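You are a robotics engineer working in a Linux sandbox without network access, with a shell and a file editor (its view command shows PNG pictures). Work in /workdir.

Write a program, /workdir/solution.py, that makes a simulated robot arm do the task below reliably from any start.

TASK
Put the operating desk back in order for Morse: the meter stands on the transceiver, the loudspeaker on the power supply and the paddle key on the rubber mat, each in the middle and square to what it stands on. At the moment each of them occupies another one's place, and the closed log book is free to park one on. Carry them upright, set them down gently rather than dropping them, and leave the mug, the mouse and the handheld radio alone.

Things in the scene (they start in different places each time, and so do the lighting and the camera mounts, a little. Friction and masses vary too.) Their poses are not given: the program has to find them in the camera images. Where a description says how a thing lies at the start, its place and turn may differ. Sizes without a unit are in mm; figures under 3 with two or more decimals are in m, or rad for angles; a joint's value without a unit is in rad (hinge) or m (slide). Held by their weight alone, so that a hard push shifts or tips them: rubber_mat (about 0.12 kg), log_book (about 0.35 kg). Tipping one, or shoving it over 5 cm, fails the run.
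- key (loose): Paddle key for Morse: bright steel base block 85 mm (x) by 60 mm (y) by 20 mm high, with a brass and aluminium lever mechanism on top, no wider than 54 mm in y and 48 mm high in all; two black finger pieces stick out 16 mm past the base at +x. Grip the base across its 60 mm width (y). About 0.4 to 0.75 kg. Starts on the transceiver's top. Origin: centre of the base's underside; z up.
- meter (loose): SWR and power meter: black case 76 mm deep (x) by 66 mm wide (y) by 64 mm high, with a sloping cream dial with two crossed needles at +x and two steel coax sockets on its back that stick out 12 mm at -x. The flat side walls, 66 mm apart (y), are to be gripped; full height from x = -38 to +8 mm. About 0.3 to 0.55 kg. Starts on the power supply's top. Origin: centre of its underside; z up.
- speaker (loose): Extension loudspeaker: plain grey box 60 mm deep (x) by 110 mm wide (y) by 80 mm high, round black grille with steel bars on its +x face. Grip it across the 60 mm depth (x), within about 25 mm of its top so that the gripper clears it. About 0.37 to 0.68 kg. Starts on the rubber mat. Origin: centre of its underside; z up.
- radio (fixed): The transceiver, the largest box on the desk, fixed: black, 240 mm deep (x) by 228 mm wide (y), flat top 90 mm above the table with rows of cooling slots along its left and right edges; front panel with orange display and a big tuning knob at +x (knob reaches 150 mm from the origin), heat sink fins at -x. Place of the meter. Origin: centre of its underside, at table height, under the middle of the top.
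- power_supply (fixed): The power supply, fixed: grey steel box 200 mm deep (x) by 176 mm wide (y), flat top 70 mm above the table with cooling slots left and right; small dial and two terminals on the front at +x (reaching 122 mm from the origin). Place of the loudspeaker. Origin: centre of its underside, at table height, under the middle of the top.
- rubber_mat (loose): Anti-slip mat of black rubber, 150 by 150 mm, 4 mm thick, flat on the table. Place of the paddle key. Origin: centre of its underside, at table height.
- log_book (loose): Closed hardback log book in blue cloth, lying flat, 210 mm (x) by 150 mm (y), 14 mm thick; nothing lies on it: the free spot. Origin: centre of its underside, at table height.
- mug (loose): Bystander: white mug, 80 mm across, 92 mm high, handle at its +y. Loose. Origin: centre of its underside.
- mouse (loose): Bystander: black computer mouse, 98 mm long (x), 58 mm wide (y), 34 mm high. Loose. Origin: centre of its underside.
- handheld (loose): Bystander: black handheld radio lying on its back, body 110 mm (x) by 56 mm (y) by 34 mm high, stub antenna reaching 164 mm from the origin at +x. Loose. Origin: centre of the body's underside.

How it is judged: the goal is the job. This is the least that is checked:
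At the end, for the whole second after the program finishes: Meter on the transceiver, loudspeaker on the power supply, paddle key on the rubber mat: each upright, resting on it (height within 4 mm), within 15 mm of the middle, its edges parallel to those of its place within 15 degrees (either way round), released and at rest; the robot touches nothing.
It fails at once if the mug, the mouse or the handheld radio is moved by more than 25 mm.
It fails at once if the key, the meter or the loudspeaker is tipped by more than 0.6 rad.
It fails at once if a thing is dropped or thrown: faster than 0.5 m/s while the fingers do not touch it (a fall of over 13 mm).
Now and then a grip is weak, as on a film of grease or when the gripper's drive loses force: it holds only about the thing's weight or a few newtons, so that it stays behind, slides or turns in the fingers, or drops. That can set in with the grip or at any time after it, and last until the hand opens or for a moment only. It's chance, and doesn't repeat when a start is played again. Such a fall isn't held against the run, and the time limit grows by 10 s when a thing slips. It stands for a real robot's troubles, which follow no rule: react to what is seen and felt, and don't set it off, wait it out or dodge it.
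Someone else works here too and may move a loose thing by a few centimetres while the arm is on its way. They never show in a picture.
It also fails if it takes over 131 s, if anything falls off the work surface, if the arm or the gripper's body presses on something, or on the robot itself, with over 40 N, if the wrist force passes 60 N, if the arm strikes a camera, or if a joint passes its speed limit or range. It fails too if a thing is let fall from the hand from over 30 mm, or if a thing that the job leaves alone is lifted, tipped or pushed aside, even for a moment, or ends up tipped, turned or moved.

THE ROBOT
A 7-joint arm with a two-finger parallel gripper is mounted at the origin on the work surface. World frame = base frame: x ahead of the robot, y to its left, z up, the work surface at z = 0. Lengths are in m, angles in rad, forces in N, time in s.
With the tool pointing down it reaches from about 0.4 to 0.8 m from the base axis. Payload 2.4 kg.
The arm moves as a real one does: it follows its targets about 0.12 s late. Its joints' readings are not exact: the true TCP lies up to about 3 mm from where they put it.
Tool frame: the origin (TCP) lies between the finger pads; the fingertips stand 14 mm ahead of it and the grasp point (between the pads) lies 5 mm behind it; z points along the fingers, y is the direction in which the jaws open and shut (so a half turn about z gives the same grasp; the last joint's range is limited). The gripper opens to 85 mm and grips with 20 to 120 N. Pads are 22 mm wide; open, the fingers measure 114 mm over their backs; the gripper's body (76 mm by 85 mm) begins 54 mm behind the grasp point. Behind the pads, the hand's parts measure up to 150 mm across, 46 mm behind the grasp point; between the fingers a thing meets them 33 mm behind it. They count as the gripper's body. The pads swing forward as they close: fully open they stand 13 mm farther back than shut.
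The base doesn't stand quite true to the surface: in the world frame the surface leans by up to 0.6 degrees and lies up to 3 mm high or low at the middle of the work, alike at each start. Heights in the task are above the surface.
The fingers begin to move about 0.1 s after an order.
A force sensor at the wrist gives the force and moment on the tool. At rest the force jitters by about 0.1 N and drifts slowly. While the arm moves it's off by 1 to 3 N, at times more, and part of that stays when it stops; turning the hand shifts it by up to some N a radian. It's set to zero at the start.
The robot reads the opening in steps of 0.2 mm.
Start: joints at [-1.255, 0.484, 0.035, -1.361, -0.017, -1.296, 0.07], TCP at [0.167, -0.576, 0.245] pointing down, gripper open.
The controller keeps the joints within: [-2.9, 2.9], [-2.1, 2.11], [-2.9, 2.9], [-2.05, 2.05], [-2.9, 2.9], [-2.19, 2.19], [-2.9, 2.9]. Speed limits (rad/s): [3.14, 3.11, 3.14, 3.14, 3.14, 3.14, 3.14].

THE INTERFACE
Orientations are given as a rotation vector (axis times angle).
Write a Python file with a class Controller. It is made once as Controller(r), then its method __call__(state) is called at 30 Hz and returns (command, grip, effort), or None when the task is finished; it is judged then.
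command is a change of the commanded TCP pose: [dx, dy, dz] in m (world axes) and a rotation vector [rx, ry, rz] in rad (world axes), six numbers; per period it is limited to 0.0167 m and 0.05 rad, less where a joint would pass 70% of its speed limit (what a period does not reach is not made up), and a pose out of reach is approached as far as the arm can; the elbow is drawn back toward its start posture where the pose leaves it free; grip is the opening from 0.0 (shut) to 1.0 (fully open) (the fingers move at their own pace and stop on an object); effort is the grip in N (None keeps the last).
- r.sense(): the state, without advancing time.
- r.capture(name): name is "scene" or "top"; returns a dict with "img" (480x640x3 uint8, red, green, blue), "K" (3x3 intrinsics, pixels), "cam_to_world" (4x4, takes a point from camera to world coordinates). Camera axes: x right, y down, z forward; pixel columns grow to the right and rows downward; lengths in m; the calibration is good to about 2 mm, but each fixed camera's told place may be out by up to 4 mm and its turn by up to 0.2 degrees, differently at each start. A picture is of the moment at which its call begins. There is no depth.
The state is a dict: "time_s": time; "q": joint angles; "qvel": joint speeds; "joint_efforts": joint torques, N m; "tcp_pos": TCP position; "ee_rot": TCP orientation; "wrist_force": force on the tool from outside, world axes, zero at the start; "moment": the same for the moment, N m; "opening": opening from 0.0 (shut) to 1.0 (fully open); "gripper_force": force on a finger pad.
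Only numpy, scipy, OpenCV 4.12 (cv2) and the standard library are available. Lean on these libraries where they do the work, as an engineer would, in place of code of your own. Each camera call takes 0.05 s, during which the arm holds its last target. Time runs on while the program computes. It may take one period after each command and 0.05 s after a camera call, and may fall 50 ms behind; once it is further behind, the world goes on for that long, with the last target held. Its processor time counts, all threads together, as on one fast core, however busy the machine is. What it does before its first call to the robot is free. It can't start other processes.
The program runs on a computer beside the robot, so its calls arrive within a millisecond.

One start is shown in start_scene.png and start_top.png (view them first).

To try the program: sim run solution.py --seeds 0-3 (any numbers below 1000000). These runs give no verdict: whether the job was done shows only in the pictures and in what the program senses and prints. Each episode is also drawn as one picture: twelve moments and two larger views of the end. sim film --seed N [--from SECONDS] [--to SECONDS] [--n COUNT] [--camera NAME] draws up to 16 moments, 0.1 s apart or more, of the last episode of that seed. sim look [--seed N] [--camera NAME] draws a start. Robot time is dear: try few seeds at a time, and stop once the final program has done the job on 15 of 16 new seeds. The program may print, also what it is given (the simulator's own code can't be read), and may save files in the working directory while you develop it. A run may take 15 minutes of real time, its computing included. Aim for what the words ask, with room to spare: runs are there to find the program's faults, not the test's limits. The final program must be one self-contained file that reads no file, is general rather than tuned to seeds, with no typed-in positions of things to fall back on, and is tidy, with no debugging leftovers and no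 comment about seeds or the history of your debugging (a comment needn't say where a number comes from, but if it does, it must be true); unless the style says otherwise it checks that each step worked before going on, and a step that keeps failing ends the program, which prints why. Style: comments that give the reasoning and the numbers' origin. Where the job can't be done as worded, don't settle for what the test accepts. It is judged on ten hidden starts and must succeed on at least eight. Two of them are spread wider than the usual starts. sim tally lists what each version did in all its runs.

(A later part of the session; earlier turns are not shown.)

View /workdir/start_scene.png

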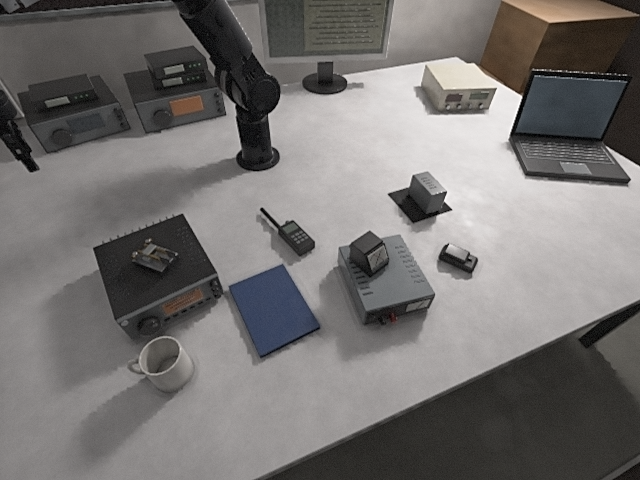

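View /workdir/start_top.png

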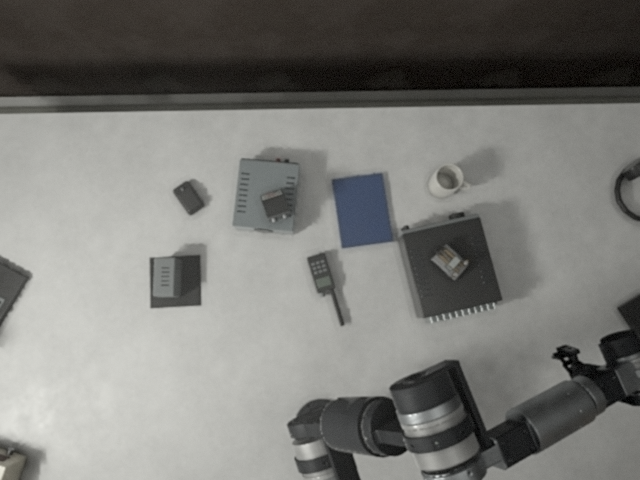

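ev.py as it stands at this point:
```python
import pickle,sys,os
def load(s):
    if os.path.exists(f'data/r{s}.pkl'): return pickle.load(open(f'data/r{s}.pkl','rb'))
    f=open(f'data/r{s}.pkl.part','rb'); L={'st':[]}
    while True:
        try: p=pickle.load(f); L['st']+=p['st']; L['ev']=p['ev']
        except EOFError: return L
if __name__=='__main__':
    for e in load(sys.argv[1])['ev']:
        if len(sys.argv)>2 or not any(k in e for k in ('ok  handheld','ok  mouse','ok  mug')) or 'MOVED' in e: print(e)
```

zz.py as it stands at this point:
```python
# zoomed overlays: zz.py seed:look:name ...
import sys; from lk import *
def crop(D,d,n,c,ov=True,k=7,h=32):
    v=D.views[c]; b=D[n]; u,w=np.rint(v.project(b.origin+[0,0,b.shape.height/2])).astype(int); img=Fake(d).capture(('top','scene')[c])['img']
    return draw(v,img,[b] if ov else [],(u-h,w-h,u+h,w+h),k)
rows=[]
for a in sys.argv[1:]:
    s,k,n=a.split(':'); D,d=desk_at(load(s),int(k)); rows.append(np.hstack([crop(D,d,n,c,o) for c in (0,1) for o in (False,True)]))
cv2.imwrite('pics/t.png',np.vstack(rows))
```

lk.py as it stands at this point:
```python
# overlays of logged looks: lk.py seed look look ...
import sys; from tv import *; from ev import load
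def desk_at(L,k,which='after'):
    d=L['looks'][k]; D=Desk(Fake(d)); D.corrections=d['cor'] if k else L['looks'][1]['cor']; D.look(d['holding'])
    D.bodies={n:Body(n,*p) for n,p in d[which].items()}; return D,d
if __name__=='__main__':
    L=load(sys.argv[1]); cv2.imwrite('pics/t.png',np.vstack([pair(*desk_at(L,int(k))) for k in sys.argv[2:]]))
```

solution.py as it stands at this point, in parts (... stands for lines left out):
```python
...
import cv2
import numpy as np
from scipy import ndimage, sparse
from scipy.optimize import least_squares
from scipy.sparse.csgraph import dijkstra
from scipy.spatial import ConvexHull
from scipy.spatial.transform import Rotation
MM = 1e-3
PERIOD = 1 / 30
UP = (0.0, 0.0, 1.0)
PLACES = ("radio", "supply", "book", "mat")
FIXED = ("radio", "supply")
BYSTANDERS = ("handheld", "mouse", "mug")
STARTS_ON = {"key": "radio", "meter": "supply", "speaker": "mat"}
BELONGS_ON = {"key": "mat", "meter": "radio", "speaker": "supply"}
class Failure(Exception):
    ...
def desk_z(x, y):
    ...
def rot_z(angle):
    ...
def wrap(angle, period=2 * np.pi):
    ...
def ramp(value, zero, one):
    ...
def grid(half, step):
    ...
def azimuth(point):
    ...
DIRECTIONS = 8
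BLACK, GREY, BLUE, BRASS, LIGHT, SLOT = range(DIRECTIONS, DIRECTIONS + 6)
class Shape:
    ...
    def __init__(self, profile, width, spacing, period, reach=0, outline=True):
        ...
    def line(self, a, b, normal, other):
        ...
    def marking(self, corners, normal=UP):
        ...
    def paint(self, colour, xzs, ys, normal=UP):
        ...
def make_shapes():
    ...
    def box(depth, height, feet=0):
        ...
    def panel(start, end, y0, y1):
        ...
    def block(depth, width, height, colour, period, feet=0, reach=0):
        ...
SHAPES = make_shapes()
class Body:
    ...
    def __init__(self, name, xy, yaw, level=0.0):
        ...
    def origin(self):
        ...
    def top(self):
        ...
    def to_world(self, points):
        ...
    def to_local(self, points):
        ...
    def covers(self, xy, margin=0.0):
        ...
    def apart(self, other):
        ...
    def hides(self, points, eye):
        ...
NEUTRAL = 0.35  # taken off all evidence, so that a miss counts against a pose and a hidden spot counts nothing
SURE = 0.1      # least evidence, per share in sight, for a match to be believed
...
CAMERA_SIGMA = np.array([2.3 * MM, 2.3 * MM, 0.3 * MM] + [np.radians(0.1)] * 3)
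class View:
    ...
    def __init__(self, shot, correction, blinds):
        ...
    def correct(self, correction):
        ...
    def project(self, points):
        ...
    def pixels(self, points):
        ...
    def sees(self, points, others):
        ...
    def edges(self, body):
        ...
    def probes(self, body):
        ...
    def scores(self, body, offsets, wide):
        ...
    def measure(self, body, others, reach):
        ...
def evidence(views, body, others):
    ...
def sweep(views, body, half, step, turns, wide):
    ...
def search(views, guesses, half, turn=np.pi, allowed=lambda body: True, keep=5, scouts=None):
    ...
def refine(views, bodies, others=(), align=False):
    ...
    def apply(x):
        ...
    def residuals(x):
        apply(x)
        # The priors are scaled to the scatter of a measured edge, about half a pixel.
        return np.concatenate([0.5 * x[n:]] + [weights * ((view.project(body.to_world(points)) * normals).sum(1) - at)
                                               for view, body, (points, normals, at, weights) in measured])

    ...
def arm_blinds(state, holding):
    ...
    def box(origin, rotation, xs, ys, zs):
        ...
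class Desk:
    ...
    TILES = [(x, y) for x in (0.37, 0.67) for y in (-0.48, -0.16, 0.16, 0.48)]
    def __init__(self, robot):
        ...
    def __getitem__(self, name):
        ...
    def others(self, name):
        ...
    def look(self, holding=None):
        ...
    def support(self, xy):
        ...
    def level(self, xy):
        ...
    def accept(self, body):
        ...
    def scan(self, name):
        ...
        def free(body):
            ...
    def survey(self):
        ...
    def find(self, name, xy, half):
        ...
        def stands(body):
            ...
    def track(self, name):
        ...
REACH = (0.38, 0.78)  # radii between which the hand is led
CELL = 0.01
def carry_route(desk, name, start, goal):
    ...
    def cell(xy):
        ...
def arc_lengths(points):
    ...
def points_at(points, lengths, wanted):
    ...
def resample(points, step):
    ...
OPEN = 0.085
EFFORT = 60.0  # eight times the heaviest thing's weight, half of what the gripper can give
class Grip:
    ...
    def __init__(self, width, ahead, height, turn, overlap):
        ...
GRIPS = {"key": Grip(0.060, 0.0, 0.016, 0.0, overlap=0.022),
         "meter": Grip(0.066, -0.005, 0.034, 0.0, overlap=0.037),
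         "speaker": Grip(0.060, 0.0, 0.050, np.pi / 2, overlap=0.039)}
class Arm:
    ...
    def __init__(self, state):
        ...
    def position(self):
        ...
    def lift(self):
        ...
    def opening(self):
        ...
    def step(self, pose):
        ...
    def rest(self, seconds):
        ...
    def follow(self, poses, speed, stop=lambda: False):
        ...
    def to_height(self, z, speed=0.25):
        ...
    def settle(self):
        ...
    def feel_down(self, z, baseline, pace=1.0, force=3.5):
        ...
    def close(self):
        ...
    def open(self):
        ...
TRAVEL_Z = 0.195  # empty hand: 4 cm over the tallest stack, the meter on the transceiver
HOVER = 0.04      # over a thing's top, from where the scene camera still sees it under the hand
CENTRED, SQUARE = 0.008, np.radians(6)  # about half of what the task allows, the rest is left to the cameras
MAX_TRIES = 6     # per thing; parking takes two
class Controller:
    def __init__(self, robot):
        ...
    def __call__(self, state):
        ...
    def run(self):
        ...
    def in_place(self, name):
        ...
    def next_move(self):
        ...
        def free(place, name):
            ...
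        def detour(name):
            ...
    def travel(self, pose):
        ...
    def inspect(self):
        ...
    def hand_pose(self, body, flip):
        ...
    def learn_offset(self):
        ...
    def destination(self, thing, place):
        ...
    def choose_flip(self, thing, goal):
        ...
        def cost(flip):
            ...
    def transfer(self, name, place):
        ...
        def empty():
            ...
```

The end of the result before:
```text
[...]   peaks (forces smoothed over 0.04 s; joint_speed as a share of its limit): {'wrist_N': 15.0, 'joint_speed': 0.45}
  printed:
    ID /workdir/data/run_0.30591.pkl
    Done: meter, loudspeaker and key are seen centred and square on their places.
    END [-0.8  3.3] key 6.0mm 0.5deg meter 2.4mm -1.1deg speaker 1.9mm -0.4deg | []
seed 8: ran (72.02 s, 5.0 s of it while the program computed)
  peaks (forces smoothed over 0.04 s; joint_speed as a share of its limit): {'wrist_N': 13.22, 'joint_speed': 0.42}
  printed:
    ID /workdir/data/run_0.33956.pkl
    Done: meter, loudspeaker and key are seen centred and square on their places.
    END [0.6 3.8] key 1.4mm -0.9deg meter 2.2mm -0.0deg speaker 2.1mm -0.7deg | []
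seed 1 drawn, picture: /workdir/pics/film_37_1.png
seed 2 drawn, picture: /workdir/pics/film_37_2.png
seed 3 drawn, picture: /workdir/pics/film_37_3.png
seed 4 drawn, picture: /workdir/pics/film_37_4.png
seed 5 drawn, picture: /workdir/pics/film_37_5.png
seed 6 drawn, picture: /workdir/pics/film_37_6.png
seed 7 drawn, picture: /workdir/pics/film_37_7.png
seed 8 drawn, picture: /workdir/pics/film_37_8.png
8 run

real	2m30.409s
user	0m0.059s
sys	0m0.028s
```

```bash
cd /workdir; python3 ev.py 3 | grep -v "ok  \(book\|mat\)"; python3 ev.py 4 | grep -v "ok  \(book\|mat\)" | head -40; cat > plot.py <<'E'
import sys,numpy as np,cv2; from ev import load
def plot(s,W=1800,H=260):
    L=load(s); S=[x[0] for x in L['st']]; t=np.array([x['time_s'] for x in S]); im=np.full((H,W,3),255,'u1'); X=t/max(t[-1],1)*(W-1)
    for v in range(-10,21,5): y=int(H*(1-(v+12)/36)); cv2.line(im,(0,y),(W,y),(225,225,225) if v else (150,150,150),1)
    for k in range(0,int(t[-1]),5): cv2.putText(im,str(k),(int(k/t[-1]*W),H-3),0,.35,(0,0,0),1)
    for v,c in (([x['wrist_force'][2] for x in S],(0,0,255)),([x['gripper_force']/5 for x in S],(0,160,0)),([x['opening']*85/4 for x in S],(255,0,0)),([x['tcp_pos'][2]*100 for x in S],(0,0,0)),([np.hypot(*x['moment'][:2])*20-12 for x in S],(200,0,200))):
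        cv2.polylines(im,[np.c_[X,H*(1-(np.array(v)+12)/36)].astype(np.int32)],False,c,1)
    cv2.putText(im,str(s),(2,15),0,.6,(0,0,0),2); return im
cv2.imwrite('pics/t.png',np.vstack([plot(s) for s in sys.argv[1:]]))
E
python3 plot.py 1 2 3 4 5 6 7 8
```

View /workdir/pics/t.png

```text
0.1 look 0 None
2.1     ok  radio q 0.40 sh 1.90 [ 0.423 -0.363] 0.05 lv 0.000 d [ 0. -0.] -0.0 
2.1     ok  supply q 0.26 sh 1.90 [ 0.657 -0.166] -0.20 lv 0.000 d [ 0.2 -0. ] -0.1 
2.3     ok  key q 0.26 sh 2.00 [ 0.404 -0.354] 1.39 lv 0.090 d [0. 0.] 0.0 
2.5     ok  meter q 0.30 sh 1.90 [ 0.691 -0.164] 0.23 lv 0.070 d [0. 0.] 0.0 
2.7     ok  speaker q 0.33 sh 2.00 [0.408 0.365] 0.15 lv 0.000 d [0. 0.] 0.0 
9.5 look 1 None
9.6     ok  speaker q 0.33 sh 1.23 [0.409 0.365] 0.15 lv 0.000 d [-0.7  0.8] 0.5 
9.7     ok  key q 0.27 sh 2.00 [ 0.404 -0.355] 1.39 lv 0.090 d [0.  0.1] 0.2 
9.8     ok  meter q 0.30 sh 1.90 [ 0.692 -0.165] 0.23 lv 0.070 d [ 0.  -0.1] -0.3 
12.7 feel_down False to 49.3 at 51.3 dF 0.1
13.3 close 59.2 mm 64 N F [ 1.515 -0.404  1.866]
15.3 open 
15.3 transfer ('speaker', 'book') -> slipped from the fingers ======
19.1 look 2 None
19.3     ok  key q 0.26 sh 2.00 [ 0.404 -0.355] 1.39 lv 0.090 d [ 0.1 -0.1] 0.1 
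19.5     ok  meter q 0.31 sh 1.90 [ 0.692 -0.165] 0.24 lv 0.070 d [0.2 0.2] 0.4 
19.7     ok  speaker q 0.34 sh 2.00 [0.407 0.363] 0.16 lv 0.000 d [-1.7 -1.6] 0.6 
22.4 look 3 None
22.5     ok  speaker q 0.30 sh 1.21 [0.407 0.364] 0.17 lv 0.000 d [-0.6  0.4] 0.3 
22.6     ok  key q 0.27 sh 2.00 [ 0.404 -0.355] 1.39 lv 0.090 d [-0.1 -0. ] -0.1 
22.6     ok  meter q 0.31 sh 1.90 [ 0.692 -0.165] 0.23 lv 0.070 d [0. 0.] -0.4 
25.6 feel_down False to 49.3 at 51.0 dF -0.0
26.3 close 59.2 mm 63 N F [0.589 0.154 6.709]
28.8 look 4 speaker
30.8 feel_down False to 70.0 at 72.5 dF 0.4
31.8 feel_down True to 55.0 at 61.5 dF 8.6
32.0 feel_down True to 57.5 at 61.5 dF 3.0
32.6 open 
32.6 transfer ('speaker', 'book') -> None ======
38.1 look 5 None
38.2     ok  key q 0.22 sh 0.66 [ 0.404 -0.355] 1.36 lv 0.090 d [-0.3  0.3] -1.6 
38.2     ok  meter q 0.30 sh 1.90 [ 0.692 -0.165] 0.23 lv 0.070 d [ 0.  -0.2] 0.1 
38.3     ok  speaker q 0.35 sh 2.00 [0.679 0.086] 0.46 lv 0.014 d [-2.3 -0.9] -0.2 
41.4 feel_down False to 108.6 at 110.4 dF -0.4
42.2 close 58.1 mm 66 N F [-0.249 -0.561  5.143]
47.5 look 6 key
49.4 feel_down False to 24.4 at 26.3 dF 0.4
50.2 feel_down True to 9.4 at 20.2 dF 9.1
50.5 feel_down True to 16.2 at 20.2 dF 2.8
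51.0 open 
51.0 transfer ('key', 'mat') -> None ======
55.1 look 7 None
55.2     ok  meter q 0.34 sh 0.72 [ 0.691 -0.165] 0.25 lv 0.070 d [-1.6  0.6] 0.8 
55.3     ok  key q 0.25 sh 2.00 [0.415 0.352] 0.02 lv 0.004 d [ 3.8 -4.2] 0.6 
55.3     ok  speaker q 0.36 sh 2.00 [0.679 0.086] 0.46 lv 0.014 d [0.1 0.1] 0.1 
57.4 feel_down False to 106.1 at 109.1 dF 0.1
58.0 close 65.0 mm 70 N F [-1.365 -0.048  5.63 ]
62.9 feel_down False to 131.6 at 133.8 dF 0.4
63.8 feel_down True to 116.6 at 127.1 dF 7.5
64.0 feel_down True to 123.1 at 127.1 dF 4.8
64.5 open 
64.5 transfer ('meter', 'radio') -> None ======
69.3 look 8 None
69.5     ok  speaker q 0.35 sh 0.89 [0.679 0.086] 0.46 lv 0.014 d [0.5 0.6] -0.4 
69.5     ok  key q 0.31 sh 0.92 [0.413 0.353] 0.01 lv 0.004 d [-1.6  0.5] -0.4 
69.5     ok  meter q 0.26 sh 1.80 [ 0.421 -0.364] 0.00 lv 0.090 d [-2.5  0.4] -2.6 
71.7 feel_down False to 65.0 at 68.1 dF -0.2
72.3 close 59.1 mm 67 N F [-2.605 -0.527  4.617]
77.8 feel_down False to 127.1 at 129.6 dF 0.5
78.5 feel_down True to 112.1 at 122.2 dF 8.3
78.7 feel_down True to 118.2 at 122.2 dF 2.6
79.3 open 
79.3 transfer ('speaker', 'supply') -> None ======
83.8 look 9 None
84.1     ok  key q 0.27 sh 2.00 [0.414 0.354] 0.02 lv 0.000 d [1.4 1. ] 0.5 
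84.2     ok  meter q 0.26 sh 1.80 [ 0.42  -0.364] 0.00 lv 0.090 d [-0.3  0. ] -0.0 
84.4     ok  speaker q 0.13 sh 2.00 [ 0.656 -0.166] -0.26 lv 0.070 d [-2.3  1.1] -3.5 
0.1 look 0 None
2.1     ok  radio q 0.28 sh 1.90 [0.668 0.151] -0.24 lv 0.000 d [-0.1  0. ] -0.0 
2.2     ok  supply q 0.21 sh 1.90 [ 0.663 -0.144] -0.19 lv 0.000 d [-0.1  0. ] -0.1 
2.5     ok  key q 0.32 sh 2.00 [0.688 0.132] -0.03 lv 0.090 d [0. 0.] 0.0 
2.7     ok  meter q 0.27 sh 1.90 [ 0.63  -0.126] 0.29 lv 0.070 d [0. 0.] 0.0 
2.9     ok  speaker q 0.29 sh 2.00 [0.405 0.47 ] -1.84 lv 0.004 d [0. 0.] 0.0 
10.0 look 1 None
10.1     ok  speaker q 0.22 sh 1.37 [0.407 0.477] -1.84 lv 0.004 d [-0.1 -0.4] -0.2 
10.2     ok  key q 0.30 sh 2.00 [0.69  0.137] -0.03 lv 0.090 d [0.  0.1] 0.0 
10.2     ok  meter q 0.28 sh 1.90 [ 0.631 -0.121] 0.29 lv 0.070 d [-0.2  0.1] 0.2 
12.6 feel_down False to 52.8 at 55.6 dF 0.2
13.3 close 59.1 mm 66 N F [ 1.466 -3.67   4.013]
19.1 look 2 speaker
22.0 feel_down False to 71.9 at 74.8 dF 0.2
22.7 feel_down True to 56.9 at 66.9 dF 7.6
22.9 feel_down True to 63.0 at 66.9 dF 2.1
23.5 open 
23.5 transfer ('speaker', 'book') -> None ======
28.4 look 3 None
28.5     ok  key q 0.33 sh 0.93 [0.691 0.137] -0.02 lv 0.090 d [ 0.6 -0. ] 0.4 
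28.6     ok  meter q 0.29 sh 1.90 [ 0.631 -0.121] 0.29 lv 0.070 d [ 0. -0.] -0.1 
28.6     ok  speaker q 0.24 sh 2.00 [ 0.534 -0.374] -2.98 lv 0.014 d [-2.9 11.5] -0.5 MOVED
30.7 feel_down False to 106.7 at 109.9 dF 0.5
31.5 close 58.0 mm 69 N F [ 2.267 -1.149  3.194]
34.4 look 4 key
35.9 feel_down False to 23.7 at 26.4 dF 0.2
36.5 feel_down True to 8.7 at 19.5 dF 9.6
37.0 feel_down True to 15.6 at 19.5 dF 4.4
37.6 open 
37.6 transfer ('key', 'mat') -> None ======
41.4 look 5 None
41.5     ok  meter q 0.36 sh 0.74 [ 0.63  -0.121] 0.29 lv 0.070 d [-1.4 -0.4] 0.2 
41.6     ok  key q 0.23 sh 2.00 [0.408 0.503] -0.02 lv 0.004 d [3.8 7.9] -0.2 
41.7     ok  speaker q 0.25 sh 2.00 [ 0.534 -0.374] -2.98 lv 0.014 d [0.1 0.1] -0.1 
44.0 feel_down False to 105.8 at 108.0 dF -0.4
44.7 close 65.0 mm 70 N F [1.804 0.159 7.642]
49.5 feel_down False to 129.6 at 132.2 dF -0.1
50.1 feel_down True to 114.6 at 125.3 dF 6.9
50.4 feel_down True to 121.3 at 125.2 dF 4.5
50.9 open
```

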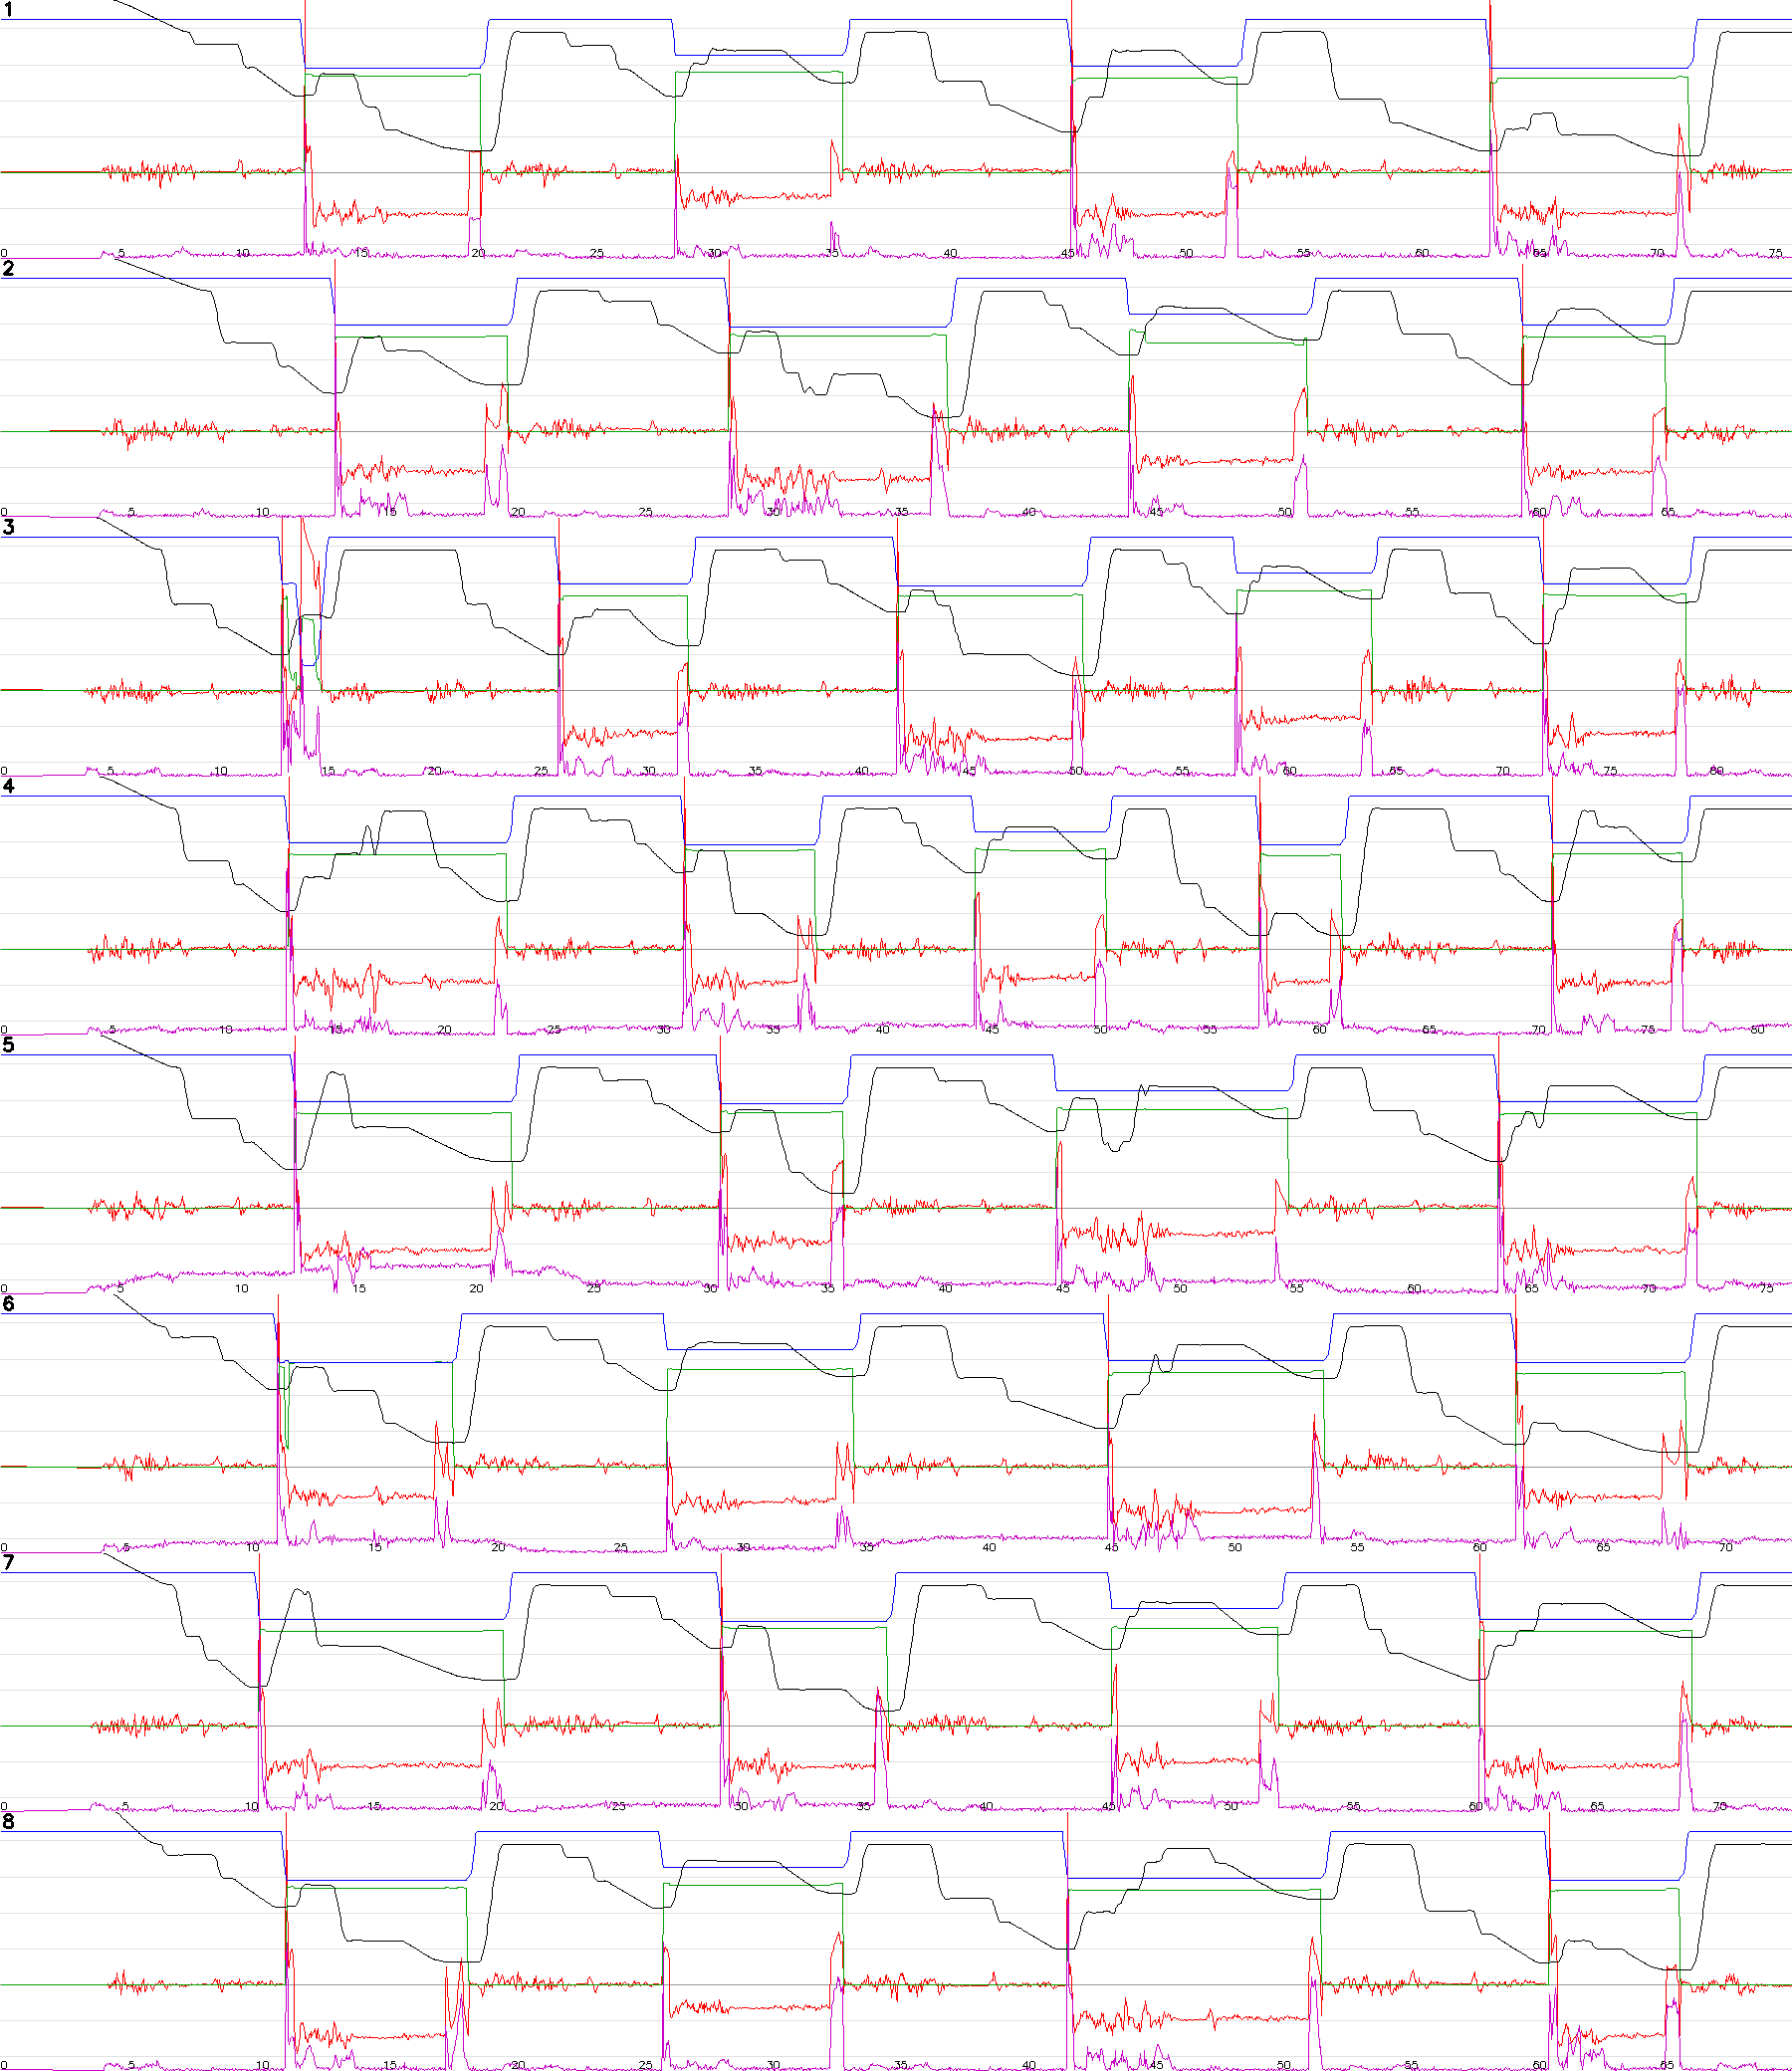

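```bash
cd /workdir; sed -i 's/return np.concatenate(\[0.5 \* x\[n:\]\]/return np.concatenate([PRIOR * x[n:]]/; s/^NEUTRAL = /PRIOR = 0.5\nNEUTRAL = /' solution.py; cat > prior.py <<'E'
from lk import *; import solution as S
from multiprocessing import Pool
np.set_printoptions(precision=1,suppress=True,linewidth=200)
def one(a):
    s,pr=a; S.PRIOR=pr; L=load(s); D=Desk(Fake(L['looks'][0])); D.survey()
    rel={}
    for e in L['ev']:
        if 'transfer' in e and 'None' in e:
            t=float(e.split()[0]); st=min(L['st'],key=lambda x:abs(x[0]['time_s']-t+.6))[0]; rel[e.split("'")[1]]=st
    d=L['looks'][-1]; D.robot=Fake(d); D.look(); out=[]
    for n in BELONGS_ON: D.bodies[n]=Body(n,*d['after'][n]); D[n].level=D[BELONGS_ON[n]].top
    for n in BELONGS_ON:
        D.track(n); j=Rotation.from_rotvec(rel[n]['ee_rot']).apply((0,1,0))[:2]; j=j*np.sign(j[np.abs(j).argmax()])
        out.append((D[n].xy-rel[n]['tcp_pos'][:2])@j*1e3)
    return out
if __name__=='__main__':
    for pr in (.5,1.5,4):
        r=np.array(Pool(4).map(one,[(s,pr) for s in range(9)])); print(pr,'key(y) meter(y) speaker(x)\n',r.T,'mean',r.mean(0),'rms',np.sqrt((r**2).mean(0)))
E
python3 prior.py; python3 zz.py 3:9:speaker 5:7:speaker 5:7:meter 1:7:meter
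```

View /workdir/pics/t.png

```text
0.5 key(y) meter(y) speaker(x)
 [[-0.1  2.4 -0.9 -4.8  7.7 -5.  -3.8 -4.3 -4. ]
 [-2.2  0.8 -2.2 -3.2  6.6 -5.3 -1.4 -2.2 -4.4]
 [ 1.  -0.1 -3.2 -2.1 -0.8  1.  -0.9  0.9 -0.8]] mean [-1.4 -1.5 -0.6] rms [4.2 3.6 1.5]
1.5 key(y) meter(y) speaker(x)
 [[ 0.1  3.8 -2.3 -5.1 -2.5 -4.2 -3.9 -3.8 -3.5]
 [-1.9  1.3 -2.5 -3.2 -1.9 -3.9 -1.5 -1.7 -3.7]
 [ 1.1  0.8 -1.3 -2.3 -1.5  0.9 -1.  -0.6 -0.8]] mean [-2.4 -2.1 -0.5] rms [3.5 2.6 1.2]
4 key(y) meter(y) speaker(x)
 [[ 0.1  3.  -0.5 -4.1 -3.2 -4.2 -3.9 -3.6 -3.6]
 [-1.6 -0.  -0.7 -2.4 -3.1 -4.1 -1.3 -1.7 -3.7]
 [ 0.8  0.7 -5.  -1.  -2.5  1.1 -0.4 -0.8 -0.8]] mean [-2.2 -2.1 -0.9] rms [3.3 2.4 2. ]
```

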